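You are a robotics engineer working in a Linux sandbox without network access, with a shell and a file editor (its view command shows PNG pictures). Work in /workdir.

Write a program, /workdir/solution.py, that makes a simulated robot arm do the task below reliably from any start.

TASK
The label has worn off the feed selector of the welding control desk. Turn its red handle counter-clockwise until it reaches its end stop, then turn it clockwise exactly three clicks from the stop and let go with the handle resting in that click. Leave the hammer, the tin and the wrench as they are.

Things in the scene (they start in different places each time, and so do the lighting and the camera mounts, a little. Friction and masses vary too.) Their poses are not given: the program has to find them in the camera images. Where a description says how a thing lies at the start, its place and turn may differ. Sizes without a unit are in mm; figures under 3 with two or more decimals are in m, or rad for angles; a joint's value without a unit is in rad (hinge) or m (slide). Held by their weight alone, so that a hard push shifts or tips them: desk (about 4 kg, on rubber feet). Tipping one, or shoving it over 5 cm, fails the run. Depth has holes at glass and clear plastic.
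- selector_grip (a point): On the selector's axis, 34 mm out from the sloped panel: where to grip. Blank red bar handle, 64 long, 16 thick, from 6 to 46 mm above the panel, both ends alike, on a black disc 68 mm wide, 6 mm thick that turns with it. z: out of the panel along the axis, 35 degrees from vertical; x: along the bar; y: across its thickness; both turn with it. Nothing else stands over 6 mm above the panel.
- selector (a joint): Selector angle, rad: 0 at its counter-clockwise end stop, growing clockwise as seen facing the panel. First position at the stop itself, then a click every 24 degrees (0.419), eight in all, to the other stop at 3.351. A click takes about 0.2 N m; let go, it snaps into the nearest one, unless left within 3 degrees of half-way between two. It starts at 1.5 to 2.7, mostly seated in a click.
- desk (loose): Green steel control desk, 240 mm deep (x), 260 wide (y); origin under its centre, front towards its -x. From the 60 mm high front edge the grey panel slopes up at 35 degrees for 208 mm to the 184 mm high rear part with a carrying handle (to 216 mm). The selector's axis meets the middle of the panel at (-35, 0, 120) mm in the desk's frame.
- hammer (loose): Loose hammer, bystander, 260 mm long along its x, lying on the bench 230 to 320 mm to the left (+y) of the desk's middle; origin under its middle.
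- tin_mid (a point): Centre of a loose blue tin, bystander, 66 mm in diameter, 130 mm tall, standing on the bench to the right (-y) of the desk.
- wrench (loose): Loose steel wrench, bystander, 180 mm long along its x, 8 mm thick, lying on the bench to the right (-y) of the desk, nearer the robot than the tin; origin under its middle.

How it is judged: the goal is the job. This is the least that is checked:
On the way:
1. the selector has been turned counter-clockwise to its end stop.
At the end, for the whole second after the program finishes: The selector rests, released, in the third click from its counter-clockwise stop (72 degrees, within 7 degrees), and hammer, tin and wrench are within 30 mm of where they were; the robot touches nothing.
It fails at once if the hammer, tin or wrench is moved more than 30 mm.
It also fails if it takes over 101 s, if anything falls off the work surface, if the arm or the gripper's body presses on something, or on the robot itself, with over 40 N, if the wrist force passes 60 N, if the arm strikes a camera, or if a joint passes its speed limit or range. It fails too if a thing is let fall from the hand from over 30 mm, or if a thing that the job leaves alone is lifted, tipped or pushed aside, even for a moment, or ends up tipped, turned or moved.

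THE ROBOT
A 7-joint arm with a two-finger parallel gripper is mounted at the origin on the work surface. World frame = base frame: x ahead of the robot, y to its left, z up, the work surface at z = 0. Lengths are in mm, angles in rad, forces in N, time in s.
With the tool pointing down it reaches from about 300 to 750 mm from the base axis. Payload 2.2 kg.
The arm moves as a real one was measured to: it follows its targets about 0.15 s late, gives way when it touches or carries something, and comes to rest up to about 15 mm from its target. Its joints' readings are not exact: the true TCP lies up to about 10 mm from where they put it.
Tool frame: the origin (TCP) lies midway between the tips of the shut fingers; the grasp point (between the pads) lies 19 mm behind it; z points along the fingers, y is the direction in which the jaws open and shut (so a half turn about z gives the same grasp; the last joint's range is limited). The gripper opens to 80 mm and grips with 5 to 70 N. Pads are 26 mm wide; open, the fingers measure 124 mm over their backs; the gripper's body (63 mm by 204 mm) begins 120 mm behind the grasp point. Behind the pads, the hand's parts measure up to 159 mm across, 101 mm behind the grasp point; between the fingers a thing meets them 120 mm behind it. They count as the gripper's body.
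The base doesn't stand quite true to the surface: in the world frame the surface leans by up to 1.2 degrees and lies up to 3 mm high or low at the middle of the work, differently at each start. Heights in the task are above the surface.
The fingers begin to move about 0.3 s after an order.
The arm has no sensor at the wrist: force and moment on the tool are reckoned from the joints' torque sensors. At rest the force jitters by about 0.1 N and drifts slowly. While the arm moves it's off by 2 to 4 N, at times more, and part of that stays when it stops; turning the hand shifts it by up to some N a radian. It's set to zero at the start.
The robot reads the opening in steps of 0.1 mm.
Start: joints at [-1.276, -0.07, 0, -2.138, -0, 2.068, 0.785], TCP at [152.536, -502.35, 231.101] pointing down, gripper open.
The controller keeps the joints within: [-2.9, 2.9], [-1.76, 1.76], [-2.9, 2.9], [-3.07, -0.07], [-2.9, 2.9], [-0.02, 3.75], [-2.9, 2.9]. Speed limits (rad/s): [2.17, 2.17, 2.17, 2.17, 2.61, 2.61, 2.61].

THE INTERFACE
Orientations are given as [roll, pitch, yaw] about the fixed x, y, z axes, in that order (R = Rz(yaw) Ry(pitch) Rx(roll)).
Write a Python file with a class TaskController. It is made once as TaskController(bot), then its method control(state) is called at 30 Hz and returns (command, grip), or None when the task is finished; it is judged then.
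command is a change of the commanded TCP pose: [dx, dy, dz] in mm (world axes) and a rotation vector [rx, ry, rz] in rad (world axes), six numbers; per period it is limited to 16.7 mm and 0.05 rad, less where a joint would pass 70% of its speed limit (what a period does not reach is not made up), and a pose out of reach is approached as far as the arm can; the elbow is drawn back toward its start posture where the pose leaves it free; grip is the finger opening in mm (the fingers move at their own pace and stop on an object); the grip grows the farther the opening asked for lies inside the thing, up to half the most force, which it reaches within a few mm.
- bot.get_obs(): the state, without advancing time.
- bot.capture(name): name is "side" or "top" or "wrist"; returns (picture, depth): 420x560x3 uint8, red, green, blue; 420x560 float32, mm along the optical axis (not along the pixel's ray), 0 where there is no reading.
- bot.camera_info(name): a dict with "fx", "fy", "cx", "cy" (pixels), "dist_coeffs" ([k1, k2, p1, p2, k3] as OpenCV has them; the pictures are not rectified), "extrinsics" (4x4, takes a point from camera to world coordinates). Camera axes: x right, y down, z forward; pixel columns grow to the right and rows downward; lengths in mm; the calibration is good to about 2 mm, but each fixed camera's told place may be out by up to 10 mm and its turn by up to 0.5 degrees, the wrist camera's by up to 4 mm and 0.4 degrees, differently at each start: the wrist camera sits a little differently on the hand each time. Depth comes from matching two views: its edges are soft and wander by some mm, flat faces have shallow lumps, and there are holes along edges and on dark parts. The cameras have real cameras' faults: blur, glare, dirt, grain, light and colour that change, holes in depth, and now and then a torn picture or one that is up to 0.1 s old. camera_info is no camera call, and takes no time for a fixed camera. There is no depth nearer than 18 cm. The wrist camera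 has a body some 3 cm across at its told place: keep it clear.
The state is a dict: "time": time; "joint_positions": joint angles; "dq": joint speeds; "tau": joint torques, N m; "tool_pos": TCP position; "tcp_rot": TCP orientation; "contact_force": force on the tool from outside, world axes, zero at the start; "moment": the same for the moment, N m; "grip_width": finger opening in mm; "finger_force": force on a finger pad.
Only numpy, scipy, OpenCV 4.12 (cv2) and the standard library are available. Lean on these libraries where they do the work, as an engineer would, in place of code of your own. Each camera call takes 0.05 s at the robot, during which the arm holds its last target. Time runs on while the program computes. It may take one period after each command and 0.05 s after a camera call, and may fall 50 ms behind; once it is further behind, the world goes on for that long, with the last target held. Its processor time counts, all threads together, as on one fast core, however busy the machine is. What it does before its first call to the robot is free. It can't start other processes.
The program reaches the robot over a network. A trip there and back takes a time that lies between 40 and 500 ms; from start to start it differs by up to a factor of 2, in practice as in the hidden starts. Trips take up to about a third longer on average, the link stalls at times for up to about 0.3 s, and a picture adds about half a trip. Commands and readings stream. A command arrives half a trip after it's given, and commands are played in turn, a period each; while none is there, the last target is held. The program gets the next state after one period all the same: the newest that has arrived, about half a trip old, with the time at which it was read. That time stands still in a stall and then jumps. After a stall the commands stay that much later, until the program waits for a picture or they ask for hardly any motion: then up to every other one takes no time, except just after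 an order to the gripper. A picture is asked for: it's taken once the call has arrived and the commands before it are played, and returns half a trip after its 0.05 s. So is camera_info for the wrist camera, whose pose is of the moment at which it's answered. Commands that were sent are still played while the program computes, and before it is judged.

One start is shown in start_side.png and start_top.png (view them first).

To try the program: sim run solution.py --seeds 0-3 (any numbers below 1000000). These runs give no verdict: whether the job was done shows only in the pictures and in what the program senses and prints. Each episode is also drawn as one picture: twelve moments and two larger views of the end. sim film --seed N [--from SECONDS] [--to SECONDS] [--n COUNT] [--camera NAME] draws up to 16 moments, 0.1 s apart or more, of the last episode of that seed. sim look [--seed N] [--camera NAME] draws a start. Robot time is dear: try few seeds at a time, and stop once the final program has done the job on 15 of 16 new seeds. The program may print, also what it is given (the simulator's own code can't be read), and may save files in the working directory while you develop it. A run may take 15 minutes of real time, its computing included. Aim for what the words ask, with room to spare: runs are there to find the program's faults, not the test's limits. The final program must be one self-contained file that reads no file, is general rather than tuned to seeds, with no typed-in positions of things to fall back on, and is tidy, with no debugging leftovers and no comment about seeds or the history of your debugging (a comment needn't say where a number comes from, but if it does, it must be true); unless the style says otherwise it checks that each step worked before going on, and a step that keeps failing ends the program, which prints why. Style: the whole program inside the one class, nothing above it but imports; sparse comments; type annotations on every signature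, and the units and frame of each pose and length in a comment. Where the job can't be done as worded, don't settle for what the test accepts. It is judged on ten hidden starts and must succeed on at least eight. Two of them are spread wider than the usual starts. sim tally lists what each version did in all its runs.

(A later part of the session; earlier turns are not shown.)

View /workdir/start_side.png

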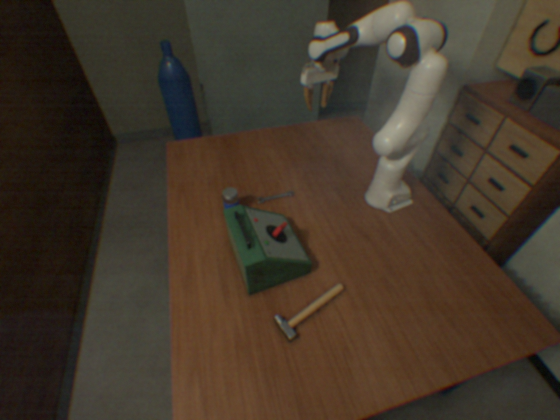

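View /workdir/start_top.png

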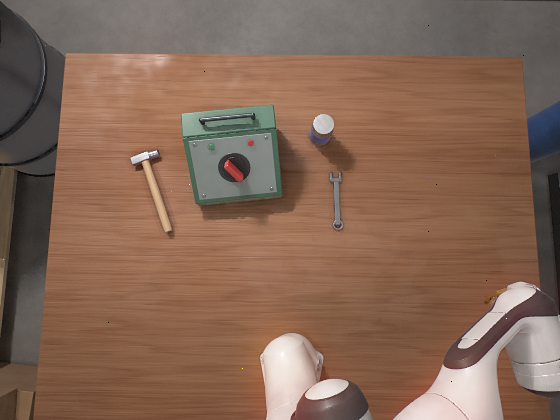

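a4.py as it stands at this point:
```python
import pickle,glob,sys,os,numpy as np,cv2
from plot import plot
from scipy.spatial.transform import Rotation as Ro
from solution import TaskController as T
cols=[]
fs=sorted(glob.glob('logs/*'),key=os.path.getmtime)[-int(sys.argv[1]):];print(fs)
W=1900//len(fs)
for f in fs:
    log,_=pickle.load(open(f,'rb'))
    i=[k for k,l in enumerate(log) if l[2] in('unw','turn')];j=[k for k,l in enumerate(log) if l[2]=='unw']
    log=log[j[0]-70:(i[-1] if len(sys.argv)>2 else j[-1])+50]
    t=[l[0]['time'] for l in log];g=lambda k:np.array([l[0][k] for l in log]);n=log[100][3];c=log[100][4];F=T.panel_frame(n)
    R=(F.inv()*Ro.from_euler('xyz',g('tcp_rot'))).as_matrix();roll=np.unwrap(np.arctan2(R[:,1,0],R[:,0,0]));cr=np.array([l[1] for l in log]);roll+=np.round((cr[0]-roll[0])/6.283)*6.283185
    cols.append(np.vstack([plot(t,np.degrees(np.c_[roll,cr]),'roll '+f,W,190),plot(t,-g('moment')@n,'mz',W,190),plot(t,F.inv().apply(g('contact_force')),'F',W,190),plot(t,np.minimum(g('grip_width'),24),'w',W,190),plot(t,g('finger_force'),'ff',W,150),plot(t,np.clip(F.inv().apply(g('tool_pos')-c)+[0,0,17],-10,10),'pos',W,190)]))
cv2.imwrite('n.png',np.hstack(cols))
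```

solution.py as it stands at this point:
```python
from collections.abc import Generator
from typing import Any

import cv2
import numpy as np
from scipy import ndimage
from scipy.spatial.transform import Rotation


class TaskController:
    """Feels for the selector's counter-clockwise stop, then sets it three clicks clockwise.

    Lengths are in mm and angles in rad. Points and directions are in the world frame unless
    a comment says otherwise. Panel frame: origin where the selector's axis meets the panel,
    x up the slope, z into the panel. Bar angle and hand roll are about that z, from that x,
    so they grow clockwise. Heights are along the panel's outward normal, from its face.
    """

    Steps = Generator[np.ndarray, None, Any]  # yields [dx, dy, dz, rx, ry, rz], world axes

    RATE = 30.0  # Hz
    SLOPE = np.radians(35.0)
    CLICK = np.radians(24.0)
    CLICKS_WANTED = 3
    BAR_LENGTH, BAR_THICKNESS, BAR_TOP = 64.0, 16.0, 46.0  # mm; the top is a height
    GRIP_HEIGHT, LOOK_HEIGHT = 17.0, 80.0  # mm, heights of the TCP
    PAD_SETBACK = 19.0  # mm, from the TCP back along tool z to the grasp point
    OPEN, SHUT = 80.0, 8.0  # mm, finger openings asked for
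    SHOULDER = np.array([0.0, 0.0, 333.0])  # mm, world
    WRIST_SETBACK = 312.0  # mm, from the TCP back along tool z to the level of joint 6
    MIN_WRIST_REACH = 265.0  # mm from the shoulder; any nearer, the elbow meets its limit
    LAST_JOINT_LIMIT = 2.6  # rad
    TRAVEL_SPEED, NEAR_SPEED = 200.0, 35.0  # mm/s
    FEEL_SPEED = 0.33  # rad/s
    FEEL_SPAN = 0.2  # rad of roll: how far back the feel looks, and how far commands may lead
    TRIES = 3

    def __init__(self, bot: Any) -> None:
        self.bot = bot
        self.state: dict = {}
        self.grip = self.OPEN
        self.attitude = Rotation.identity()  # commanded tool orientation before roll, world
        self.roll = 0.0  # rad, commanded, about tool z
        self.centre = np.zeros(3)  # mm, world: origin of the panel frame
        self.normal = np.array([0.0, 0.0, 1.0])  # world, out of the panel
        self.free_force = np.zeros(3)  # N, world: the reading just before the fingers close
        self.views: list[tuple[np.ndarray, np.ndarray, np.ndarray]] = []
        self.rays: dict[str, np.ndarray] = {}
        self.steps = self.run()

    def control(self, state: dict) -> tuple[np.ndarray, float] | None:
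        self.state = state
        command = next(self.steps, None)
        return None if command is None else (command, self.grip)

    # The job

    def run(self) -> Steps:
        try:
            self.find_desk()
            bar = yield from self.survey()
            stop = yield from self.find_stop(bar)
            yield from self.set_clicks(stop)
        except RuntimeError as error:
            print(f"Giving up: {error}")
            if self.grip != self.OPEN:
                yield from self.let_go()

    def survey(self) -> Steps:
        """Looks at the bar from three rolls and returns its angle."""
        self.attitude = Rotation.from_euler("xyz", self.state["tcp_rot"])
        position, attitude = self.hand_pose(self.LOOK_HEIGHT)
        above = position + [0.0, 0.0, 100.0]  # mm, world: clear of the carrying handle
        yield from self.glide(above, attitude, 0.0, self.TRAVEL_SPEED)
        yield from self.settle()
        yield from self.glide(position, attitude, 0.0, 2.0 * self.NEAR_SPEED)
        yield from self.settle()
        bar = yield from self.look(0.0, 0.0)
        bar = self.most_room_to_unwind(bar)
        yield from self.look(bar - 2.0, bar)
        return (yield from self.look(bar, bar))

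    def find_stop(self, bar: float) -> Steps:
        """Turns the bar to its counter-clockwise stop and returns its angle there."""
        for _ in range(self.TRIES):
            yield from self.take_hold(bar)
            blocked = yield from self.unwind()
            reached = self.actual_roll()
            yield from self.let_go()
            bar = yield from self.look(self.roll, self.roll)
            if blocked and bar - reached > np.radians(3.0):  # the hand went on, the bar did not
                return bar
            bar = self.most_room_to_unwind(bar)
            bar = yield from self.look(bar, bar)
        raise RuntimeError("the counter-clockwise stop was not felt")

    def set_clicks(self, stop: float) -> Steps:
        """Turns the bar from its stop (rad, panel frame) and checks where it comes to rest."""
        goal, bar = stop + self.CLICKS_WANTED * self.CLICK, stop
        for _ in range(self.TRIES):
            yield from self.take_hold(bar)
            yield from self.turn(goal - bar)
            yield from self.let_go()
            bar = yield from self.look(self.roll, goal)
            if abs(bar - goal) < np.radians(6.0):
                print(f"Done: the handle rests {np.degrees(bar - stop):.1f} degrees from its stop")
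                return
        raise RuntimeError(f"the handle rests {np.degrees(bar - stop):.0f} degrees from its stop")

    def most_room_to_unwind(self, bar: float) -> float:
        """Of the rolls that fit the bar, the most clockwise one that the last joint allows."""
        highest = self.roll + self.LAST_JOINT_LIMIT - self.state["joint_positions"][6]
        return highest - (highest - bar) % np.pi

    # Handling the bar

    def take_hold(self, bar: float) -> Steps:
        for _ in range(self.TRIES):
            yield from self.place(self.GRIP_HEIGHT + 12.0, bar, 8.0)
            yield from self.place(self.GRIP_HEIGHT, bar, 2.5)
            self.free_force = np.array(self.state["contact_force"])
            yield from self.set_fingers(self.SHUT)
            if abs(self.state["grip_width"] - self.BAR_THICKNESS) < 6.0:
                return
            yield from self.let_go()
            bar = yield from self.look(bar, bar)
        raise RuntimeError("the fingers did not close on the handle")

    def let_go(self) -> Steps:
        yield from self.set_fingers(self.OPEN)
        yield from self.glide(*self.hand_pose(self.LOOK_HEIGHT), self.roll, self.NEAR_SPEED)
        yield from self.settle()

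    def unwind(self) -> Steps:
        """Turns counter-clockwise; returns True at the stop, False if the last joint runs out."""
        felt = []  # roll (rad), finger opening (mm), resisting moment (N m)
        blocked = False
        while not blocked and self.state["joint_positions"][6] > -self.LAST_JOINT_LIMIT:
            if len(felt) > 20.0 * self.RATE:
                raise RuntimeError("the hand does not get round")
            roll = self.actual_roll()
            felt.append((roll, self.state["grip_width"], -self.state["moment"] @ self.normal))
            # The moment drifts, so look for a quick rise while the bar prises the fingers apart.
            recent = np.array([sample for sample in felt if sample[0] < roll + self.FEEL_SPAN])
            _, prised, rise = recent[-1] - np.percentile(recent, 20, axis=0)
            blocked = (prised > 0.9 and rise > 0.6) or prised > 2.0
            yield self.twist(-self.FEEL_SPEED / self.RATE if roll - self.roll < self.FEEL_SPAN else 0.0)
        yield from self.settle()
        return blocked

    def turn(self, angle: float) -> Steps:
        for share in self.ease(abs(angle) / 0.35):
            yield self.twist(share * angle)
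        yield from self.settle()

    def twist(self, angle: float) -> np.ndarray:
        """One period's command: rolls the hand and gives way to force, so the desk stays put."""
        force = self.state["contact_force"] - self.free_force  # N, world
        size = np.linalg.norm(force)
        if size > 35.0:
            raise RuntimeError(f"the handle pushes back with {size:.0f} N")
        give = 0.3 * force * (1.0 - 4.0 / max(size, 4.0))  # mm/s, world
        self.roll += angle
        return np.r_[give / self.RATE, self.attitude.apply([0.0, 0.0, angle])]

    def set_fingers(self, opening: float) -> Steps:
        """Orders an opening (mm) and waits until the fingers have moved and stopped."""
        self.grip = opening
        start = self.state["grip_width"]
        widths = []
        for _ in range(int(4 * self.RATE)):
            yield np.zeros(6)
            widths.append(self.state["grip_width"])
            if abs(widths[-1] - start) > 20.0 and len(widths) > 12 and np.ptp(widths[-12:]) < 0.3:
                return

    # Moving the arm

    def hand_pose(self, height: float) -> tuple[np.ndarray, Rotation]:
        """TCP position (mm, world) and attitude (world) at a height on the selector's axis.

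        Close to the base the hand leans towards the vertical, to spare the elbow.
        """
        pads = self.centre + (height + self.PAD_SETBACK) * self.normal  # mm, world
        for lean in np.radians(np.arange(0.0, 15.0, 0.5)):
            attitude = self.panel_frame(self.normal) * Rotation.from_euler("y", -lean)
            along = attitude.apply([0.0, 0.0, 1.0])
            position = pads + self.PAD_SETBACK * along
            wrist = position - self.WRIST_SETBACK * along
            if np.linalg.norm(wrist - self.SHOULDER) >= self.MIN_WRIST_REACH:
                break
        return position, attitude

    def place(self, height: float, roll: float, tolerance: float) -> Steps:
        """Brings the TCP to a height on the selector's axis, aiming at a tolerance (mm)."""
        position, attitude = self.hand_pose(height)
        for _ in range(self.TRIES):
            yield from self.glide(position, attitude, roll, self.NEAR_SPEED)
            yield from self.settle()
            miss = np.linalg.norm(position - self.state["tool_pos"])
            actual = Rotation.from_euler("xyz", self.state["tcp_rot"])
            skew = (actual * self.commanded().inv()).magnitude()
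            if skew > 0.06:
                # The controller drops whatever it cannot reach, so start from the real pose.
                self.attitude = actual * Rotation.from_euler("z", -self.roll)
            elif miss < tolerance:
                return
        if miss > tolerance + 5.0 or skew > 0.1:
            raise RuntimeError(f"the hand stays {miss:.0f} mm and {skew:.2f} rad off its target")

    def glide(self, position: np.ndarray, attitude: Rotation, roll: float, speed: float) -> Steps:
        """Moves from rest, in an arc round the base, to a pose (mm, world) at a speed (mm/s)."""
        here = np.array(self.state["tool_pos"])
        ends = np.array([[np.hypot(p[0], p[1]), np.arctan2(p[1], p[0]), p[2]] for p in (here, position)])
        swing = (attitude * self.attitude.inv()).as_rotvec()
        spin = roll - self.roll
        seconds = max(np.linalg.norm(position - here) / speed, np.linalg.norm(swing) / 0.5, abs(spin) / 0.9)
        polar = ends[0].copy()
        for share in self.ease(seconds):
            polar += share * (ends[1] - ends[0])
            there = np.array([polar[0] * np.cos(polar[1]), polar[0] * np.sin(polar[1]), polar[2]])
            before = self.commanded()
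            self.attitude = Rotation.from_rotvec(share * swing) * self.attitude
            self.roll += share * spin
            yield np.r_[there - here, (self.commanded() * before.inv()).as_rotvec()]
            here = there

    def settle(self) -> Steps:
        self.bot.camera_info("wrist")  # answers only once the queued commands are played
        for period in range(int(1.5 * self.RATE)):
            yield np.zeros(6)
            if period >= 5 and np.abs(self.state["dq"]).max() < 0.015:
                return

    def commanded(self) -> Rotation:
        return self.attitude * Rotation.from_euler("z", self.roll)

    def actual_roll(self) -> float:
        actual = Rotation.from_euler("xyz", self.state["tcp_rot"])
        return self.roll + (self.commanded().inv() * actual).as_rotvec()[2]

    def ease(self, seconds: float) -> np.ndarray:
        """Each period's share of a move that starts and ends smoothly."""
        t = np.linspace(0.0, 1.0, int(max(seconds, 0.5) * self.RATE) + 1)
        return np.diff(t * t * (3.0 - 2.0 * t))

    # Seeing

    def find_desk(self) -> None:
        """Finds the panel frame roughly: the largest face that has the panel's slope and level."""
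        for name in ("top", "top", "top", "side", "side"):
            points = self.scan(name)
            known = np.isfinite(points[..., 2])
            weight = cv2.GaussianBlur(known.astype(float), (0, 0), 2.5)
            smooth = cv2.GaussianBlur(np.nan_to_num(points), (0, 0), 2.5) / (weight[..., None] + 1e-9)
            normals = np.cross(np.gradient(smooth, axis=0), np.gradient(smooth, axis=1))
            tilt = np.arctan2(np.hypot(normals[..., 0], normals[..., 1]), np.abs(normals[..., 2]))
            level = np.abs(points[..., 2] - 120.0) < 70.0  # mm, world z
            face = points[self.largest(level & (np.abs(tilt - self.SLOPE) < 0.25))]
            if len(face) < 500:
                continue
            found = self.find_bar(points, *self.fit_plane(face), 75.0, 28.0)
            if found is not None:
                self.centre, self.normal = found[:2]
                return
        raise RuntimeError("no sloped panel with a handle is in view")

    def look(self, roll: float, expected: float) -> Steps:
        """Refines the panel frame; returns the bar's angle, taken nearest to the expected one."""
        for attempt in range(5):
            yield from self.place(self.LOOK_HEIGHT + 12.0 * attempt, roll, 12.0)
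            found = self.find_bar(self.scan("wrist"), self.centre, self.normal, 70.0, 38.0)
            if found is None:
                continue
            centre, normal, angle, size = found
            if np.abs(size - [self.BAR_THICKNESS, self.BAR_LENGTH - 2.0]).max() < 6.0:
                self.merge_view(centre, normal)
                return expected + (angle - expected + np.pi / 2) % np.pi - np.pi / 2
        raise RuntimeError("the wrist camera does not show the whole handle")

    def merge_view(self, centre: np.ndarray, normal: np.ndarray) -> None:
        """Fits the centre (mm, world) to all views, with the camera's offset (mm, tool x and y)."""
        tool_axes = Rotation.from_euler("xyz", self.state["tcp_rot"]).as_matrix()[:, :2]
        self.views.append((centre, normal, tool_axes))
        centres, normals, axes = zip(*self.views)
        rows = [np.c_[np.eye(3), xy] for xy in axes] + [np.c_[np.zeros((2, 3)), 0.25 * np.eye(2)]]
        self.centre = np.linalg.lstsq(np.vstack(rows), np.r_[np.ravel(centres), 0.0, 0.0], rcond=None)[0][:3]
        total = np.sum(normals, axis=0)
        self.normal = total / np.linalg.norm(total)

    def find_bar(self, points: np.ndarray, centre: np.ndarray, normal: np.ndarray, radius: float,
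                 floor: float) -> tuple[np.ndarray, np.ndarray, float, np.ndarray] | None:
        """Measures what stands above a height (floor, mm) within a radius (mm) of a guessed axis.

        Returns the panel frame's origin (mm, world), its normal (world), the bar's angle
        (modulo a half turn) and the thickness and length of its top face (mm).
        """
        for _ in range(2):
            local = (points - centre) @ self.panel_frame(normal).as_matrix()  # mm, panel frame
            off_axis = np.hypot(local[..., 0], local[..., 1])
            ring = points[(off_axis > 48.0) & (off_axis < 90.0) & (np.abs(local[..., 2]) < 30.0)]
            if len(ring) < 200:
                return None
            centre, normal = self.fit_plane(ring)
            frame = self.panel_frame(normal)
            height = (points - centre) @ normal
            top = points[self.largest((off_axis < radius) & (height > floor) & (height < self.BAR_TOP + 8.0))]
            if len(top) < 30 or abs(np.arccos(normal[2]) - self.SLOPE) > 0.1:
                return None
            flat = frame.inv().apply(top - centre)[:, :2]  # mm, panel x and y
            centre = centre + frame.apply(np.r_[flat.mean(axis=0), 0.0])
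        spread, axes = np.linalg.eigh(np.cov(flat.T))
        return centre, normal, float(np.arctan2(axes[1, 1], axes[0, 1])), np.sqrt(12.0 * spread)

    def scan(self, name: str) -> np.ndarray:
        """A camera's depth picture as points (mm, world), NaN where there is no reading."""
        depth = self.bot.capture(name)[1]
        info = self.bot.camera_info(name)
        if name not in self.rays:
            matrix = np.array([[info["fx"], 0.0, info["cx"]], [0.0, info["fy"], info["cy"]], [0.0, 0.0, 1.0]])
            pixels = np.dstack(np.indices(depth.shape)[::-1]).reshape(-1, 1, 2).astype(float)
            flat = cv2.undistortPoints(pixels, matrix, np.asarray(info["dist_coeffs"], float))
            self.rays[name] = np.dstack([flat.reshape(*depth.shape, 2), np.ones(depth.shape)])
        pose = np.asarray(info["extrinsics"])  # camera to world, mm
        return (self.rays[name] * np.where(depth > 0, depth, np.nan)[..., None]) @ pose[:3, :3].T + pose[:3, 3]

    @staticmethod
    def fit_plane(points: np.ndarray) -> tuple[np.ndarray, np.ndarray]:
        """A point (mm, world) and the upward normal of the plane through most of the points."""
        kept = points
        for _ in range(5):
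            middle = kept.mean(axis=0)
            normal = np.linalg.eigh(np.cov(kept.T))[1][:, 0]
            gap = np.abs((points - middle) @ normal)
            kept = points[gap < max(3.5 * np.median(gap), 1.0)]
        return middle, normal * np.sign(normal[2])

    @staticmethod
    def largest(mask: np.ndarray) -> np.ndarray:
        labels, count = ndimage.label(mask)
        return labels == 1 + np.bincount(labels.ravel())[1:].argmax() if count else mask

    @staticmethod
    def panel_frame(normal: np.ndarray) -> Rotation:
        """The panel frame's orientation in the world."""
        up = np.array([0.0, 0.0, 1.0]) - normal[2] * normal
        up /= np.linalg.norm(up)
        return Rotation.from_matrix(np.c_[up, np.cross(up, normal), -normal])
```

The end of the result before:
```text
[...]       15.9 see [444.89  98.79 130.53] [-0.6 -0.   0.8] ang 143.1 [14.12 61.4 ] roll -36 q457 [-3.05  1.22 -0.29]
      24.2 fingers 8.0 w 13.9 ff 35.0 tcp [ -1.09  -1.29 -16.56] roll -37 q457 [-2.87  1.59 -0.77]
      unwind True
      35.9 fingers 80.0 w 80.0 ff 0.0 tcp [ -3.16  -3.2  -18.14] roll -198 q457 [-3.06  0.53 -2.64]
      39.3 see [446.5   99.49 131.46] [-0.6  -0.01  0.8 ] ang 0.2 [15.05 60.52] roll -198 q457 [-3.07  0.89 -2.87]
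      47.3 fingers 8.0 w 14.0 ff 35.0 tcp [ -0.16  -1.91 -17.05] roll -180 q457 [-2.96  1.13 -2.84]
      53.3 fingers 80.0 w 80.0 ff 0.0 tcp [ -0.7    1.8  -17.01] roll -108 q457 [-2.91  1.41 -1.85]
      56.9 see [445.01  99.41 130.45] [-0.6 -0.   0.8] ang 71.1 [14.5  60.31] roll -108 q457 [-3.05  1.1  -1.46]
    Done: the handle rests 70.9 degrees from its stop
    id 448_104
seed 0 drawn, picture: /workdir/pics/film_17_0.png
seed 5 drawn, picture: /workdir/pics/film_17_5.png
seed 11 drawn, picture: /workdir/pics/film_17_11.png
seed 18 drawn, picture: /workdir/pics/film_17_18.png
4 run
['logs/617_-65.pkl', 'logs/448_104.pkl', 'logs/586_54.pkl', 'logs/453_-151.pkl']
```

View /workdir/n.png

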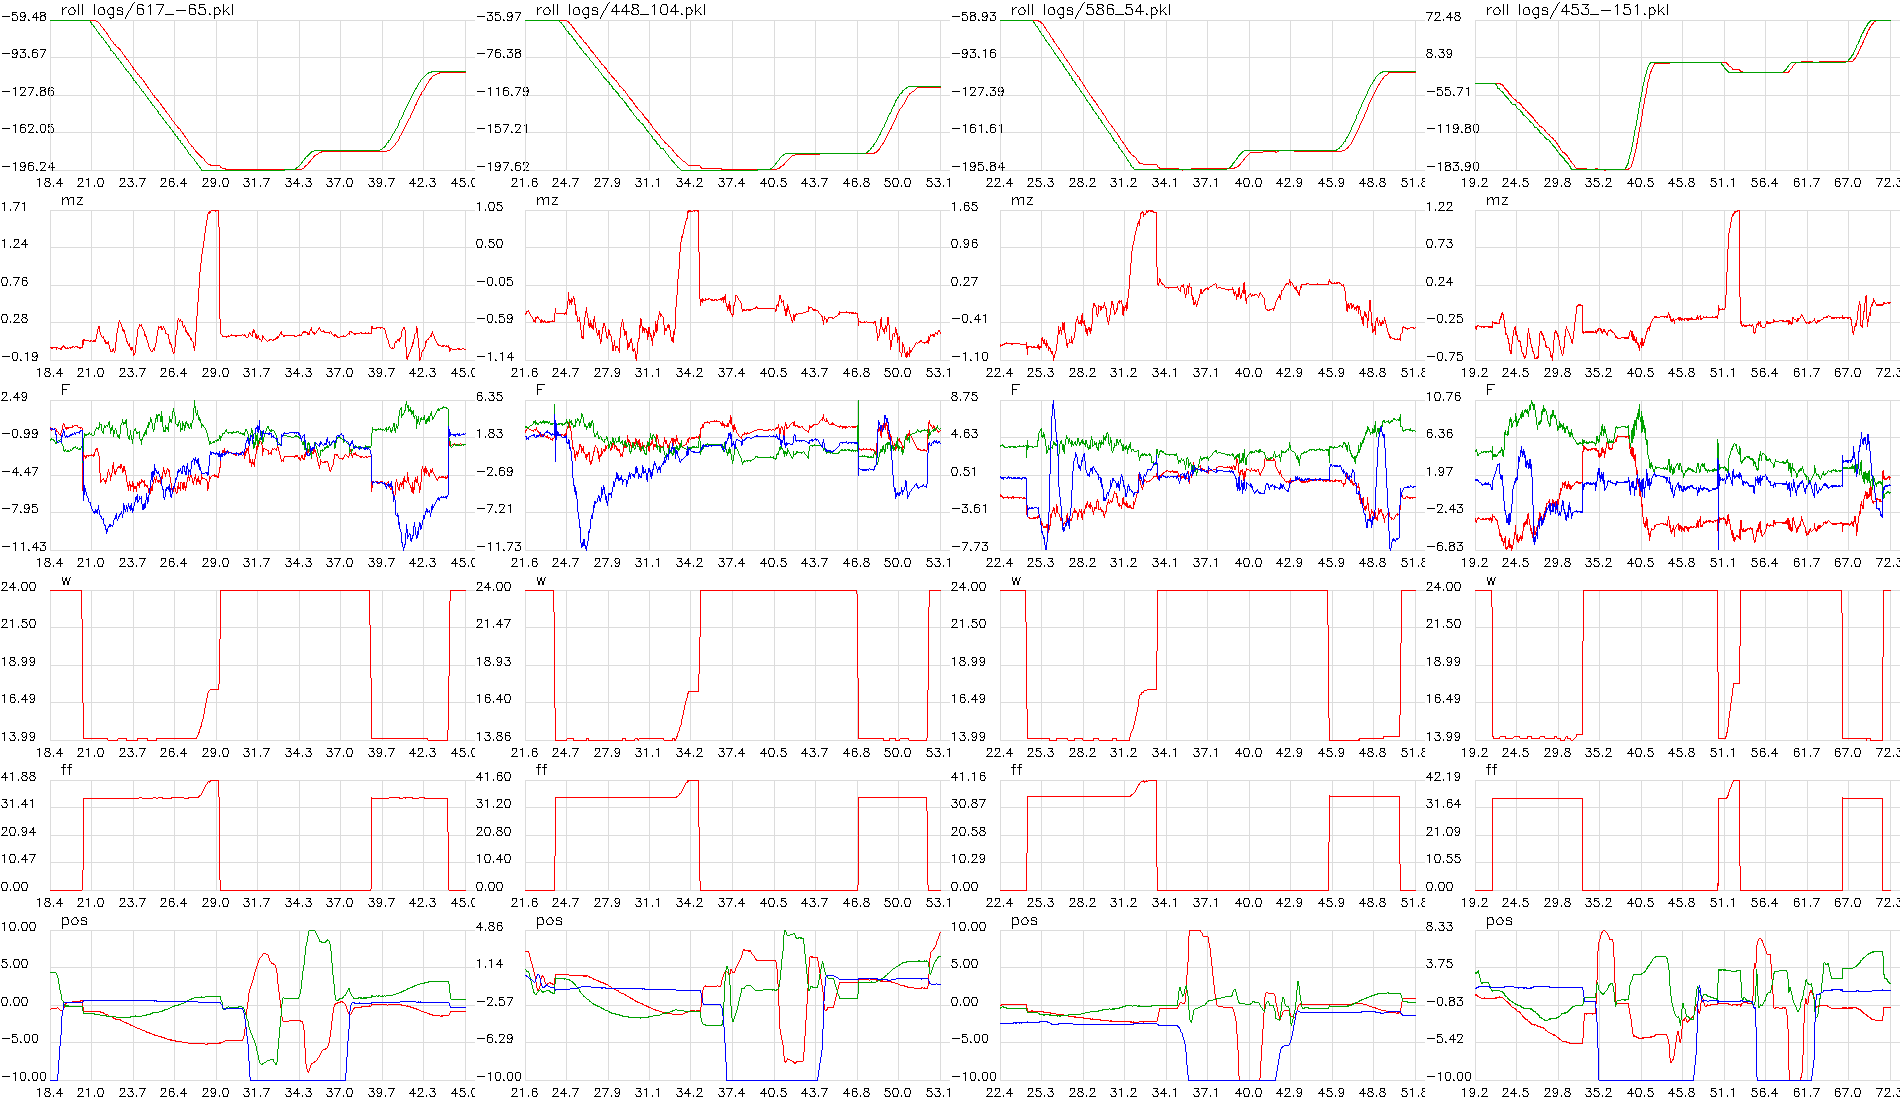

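```bash
cd /workdir; python3 - <<'E'
s=open('solution.py').read()
def rep(a,b):
    global s
    assert s.count(a)==1,a
    s=s.replace(a,b)
rep("MIN_WRIST_REACH = 265.0","MIN_WRIST_REACH = 295.0")
rep('''            reached = self.actual_roll()
            yield from self.let_go()''','''            reached = self.actual_roll()
            yield from self.let_go(0.3)''')
rep('''    def let_go(self) -> Steps:
''','''    def let_go(self, roll_back: float = 0.0) -> Steps:
''')
rep("self.LOOK_HEIGHT), self.roll, self.NEAR","self.LOOK_HEIGHT), self.roll + roll_back, self.NEAR")
open('solution.py','w').write(s)
w=open('wrap.txt').read()
w=w.replace("print('id',s.id);","Q=np.array([l[0]['joint_positions'] for l in s.log]);print('id',s.id,'qmin',Q.min(0),'qmax',Q.max(0));")
w=w.replace("'tcp',e,","'tcp',e,'lean %.1f'%np.degrees(np.arccos(-s.attitude.apply([0,0,1])@s.normal-1e-9)),")
open('wrap.txt','w').write(w)
E
cat solution.py wrap.txt | sed 's/MIN_WRIST_REACH = 295.0/MIN_WRIST_REACH = 328.0/' > dev_lean.py; sim run dev_lean.py --seeds 18,3; python3 a4.py 2 all
```

View /workdir/n.png

```text
seed 18: ran (55.77 s, 0.24 s of it while the program computed)
  peaks (forces smoothed over 0.04 s; joint_speed as a share of its limit): {'wrist_N': 10.45, 'joint_speed': 0.42}
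  printed:
      0.0 see [448.99 104.2  113.35] [-0.59 -0.02  0.81] ang 151.0 [19.47 65.22] roll 0 q457 [-2.14 -0.    0.79]
      7.6 see [449.64 102.5  132.99] [-0.6  -0.01  0.8 ] ang 144.5 [15.17 62.89] roll 0 q457 [-2.93  0.19  0.92]
      12.2 see [449.13 103.05 131.09] [-0.6  -0.02  0.8 ] ang 145.1 [15.42 60.48] roll -150 q457 [-2.92 -0.48 -1.18]
      16.0 see [450.02 103.15 133.16] [-0.6  -0.01  0.8 ] ang 144.3 [13.91 60.51] roll -35 q457 [-2.94 -0.01  0.42]
      21.7 fingers 8.0 w 15.4 ff 34.6 tcp [ -4.5    0.97 -17.38] lean 11.5 roll -36 q457 [-2.93 -0.12  0.52]
      unwind True
      33.5 fingers 80.0 w 80.0 ff 0.0 tcp [ -7.3   -1.85 -17.57] lean 11.5 roll -197 q457 [-2.9  -0.69 -1.87]
      37.0 see [449.   102.55 130.81] [-0.6  -0.02  0.8 ] ang 1.4 [14.23 60.91] roll -180 q457 [-2.93 -0.45 -1.77]
      44.0 fingers 8.0 w 14.0 ff 35.0 tcp [ -3.82   0.4  -17.04] lean 11.5 roll -179 q457 [-2.89 -0.52 -1.7 ]
      49.8 fingers 80.0 w 80.0 ff 0.0 tcp [ -4.27   3.19 -16.88] lean 11.5 roll -107 q457 [-2.92 -0.16 -0.71]
      53.4 see [448.41 102.94 131.28] [-0.6  -0.01  0.8 ] ang 73.4 [14.85 61.17] roll -107 q457 [-2.95 -0.12 -0.71]
    Done: the handle rests 72.0 degrees from its stop
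    id 448_104 qmin [-1.28 -0.83 -0.3  -2.96 -0.69  2.07 -1.88] qmax [ 0.48 -0.07  0.37 -2.14  0.28  2.93  0.92]
seed 3: ran (48.77 s, 0.33 s of it while the program computed)
  peaks (forces smoothed over 0.04 s; joint_speed as a share of its limit): {'wrist_N': 9.81, 'joint_speed': 0.45}
  printed:
      0.0 see [468.84   4.66 127.83] [-0.56 -0.17  0.81] ang 92.6 [23.48 58.28] roll 0 q457 [-2.14  0.    0.79]
      6.8 see [473.7    5.92 125.46] [-0.57 -0.17  0.8 ] ang 95.4 [15.64 60.81] roll 0 q457 [-2.92  0.39  0.11]
      8.6 see [473.37   6.72 125.46] [-0.57 -0.17  0.8 ] ang 95.2 [14.98 61.36] roll -19 q457 [-2.92  0.35 -0.17]
      12.0 see [474.16   0.78 124.81] [-0.57 -0.17  0.8 ] ang 94.8 [14.87 59.86] roll 95 q457 [-2.9   0.71  1.53]
      20.1 fingers 8.0 w 16.3 ff 34.3 tcp [ -1.83   0.04 -16.5 ] lean 8.0 roll 95 q457 [-2.87  0.81  1.43]
      unwind True
      28.4 fingers 80.0 w 80.0 ff 0.0 tcp [ -0.19  -2.86 -16.34] lean 8.0 roll -18 q457 [-2.92  0.2  -0.08]
      31.6 see [475.06   7.09 126.64] [-0.57 -0.17  0.8 ] ang 179.1 [14.64 61.48] roll -1 q457 [-2.96  0.22  0.19]
      37.8 fingers 8.0 w 14.0 ff 35.0 tcp [ -2.56  -0.9  -16.73] lean 8.0 roll -1 q457 [-2.92  0.36  0.1 ]
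      43.5 fingers 80.0 w 80.0 ff 0.0 tcp [ -1.85  -1.64 -17.25] lean 8.0 roll 71 q457 [-2.9   0.69  1.09]
      46.7 see [475.36   2.52 125.9 ] [-0.58 -0.17  0.8 ] ang 70.6 [14.32 61.44] roll 71 q457 [-2.95  0.44  1.29]
    Done: the handle rests 71.5 degrees from its stop
    id 468_4 qmin [-1.28 -0.8  -0.41 -2.97 -0.    2.07 -0.17] qmax [ 0.35 -0.07  0.35 -2.14  0.83  3.02  1.53]
seed 3 drawn, picture: /workdir/pics/film_19_3.png
seed 18 drawn, picture: /workdir/pics/film_19_18.png
2 run
['logs/468_4.pkl', 'logs/448_104.pkl']
```

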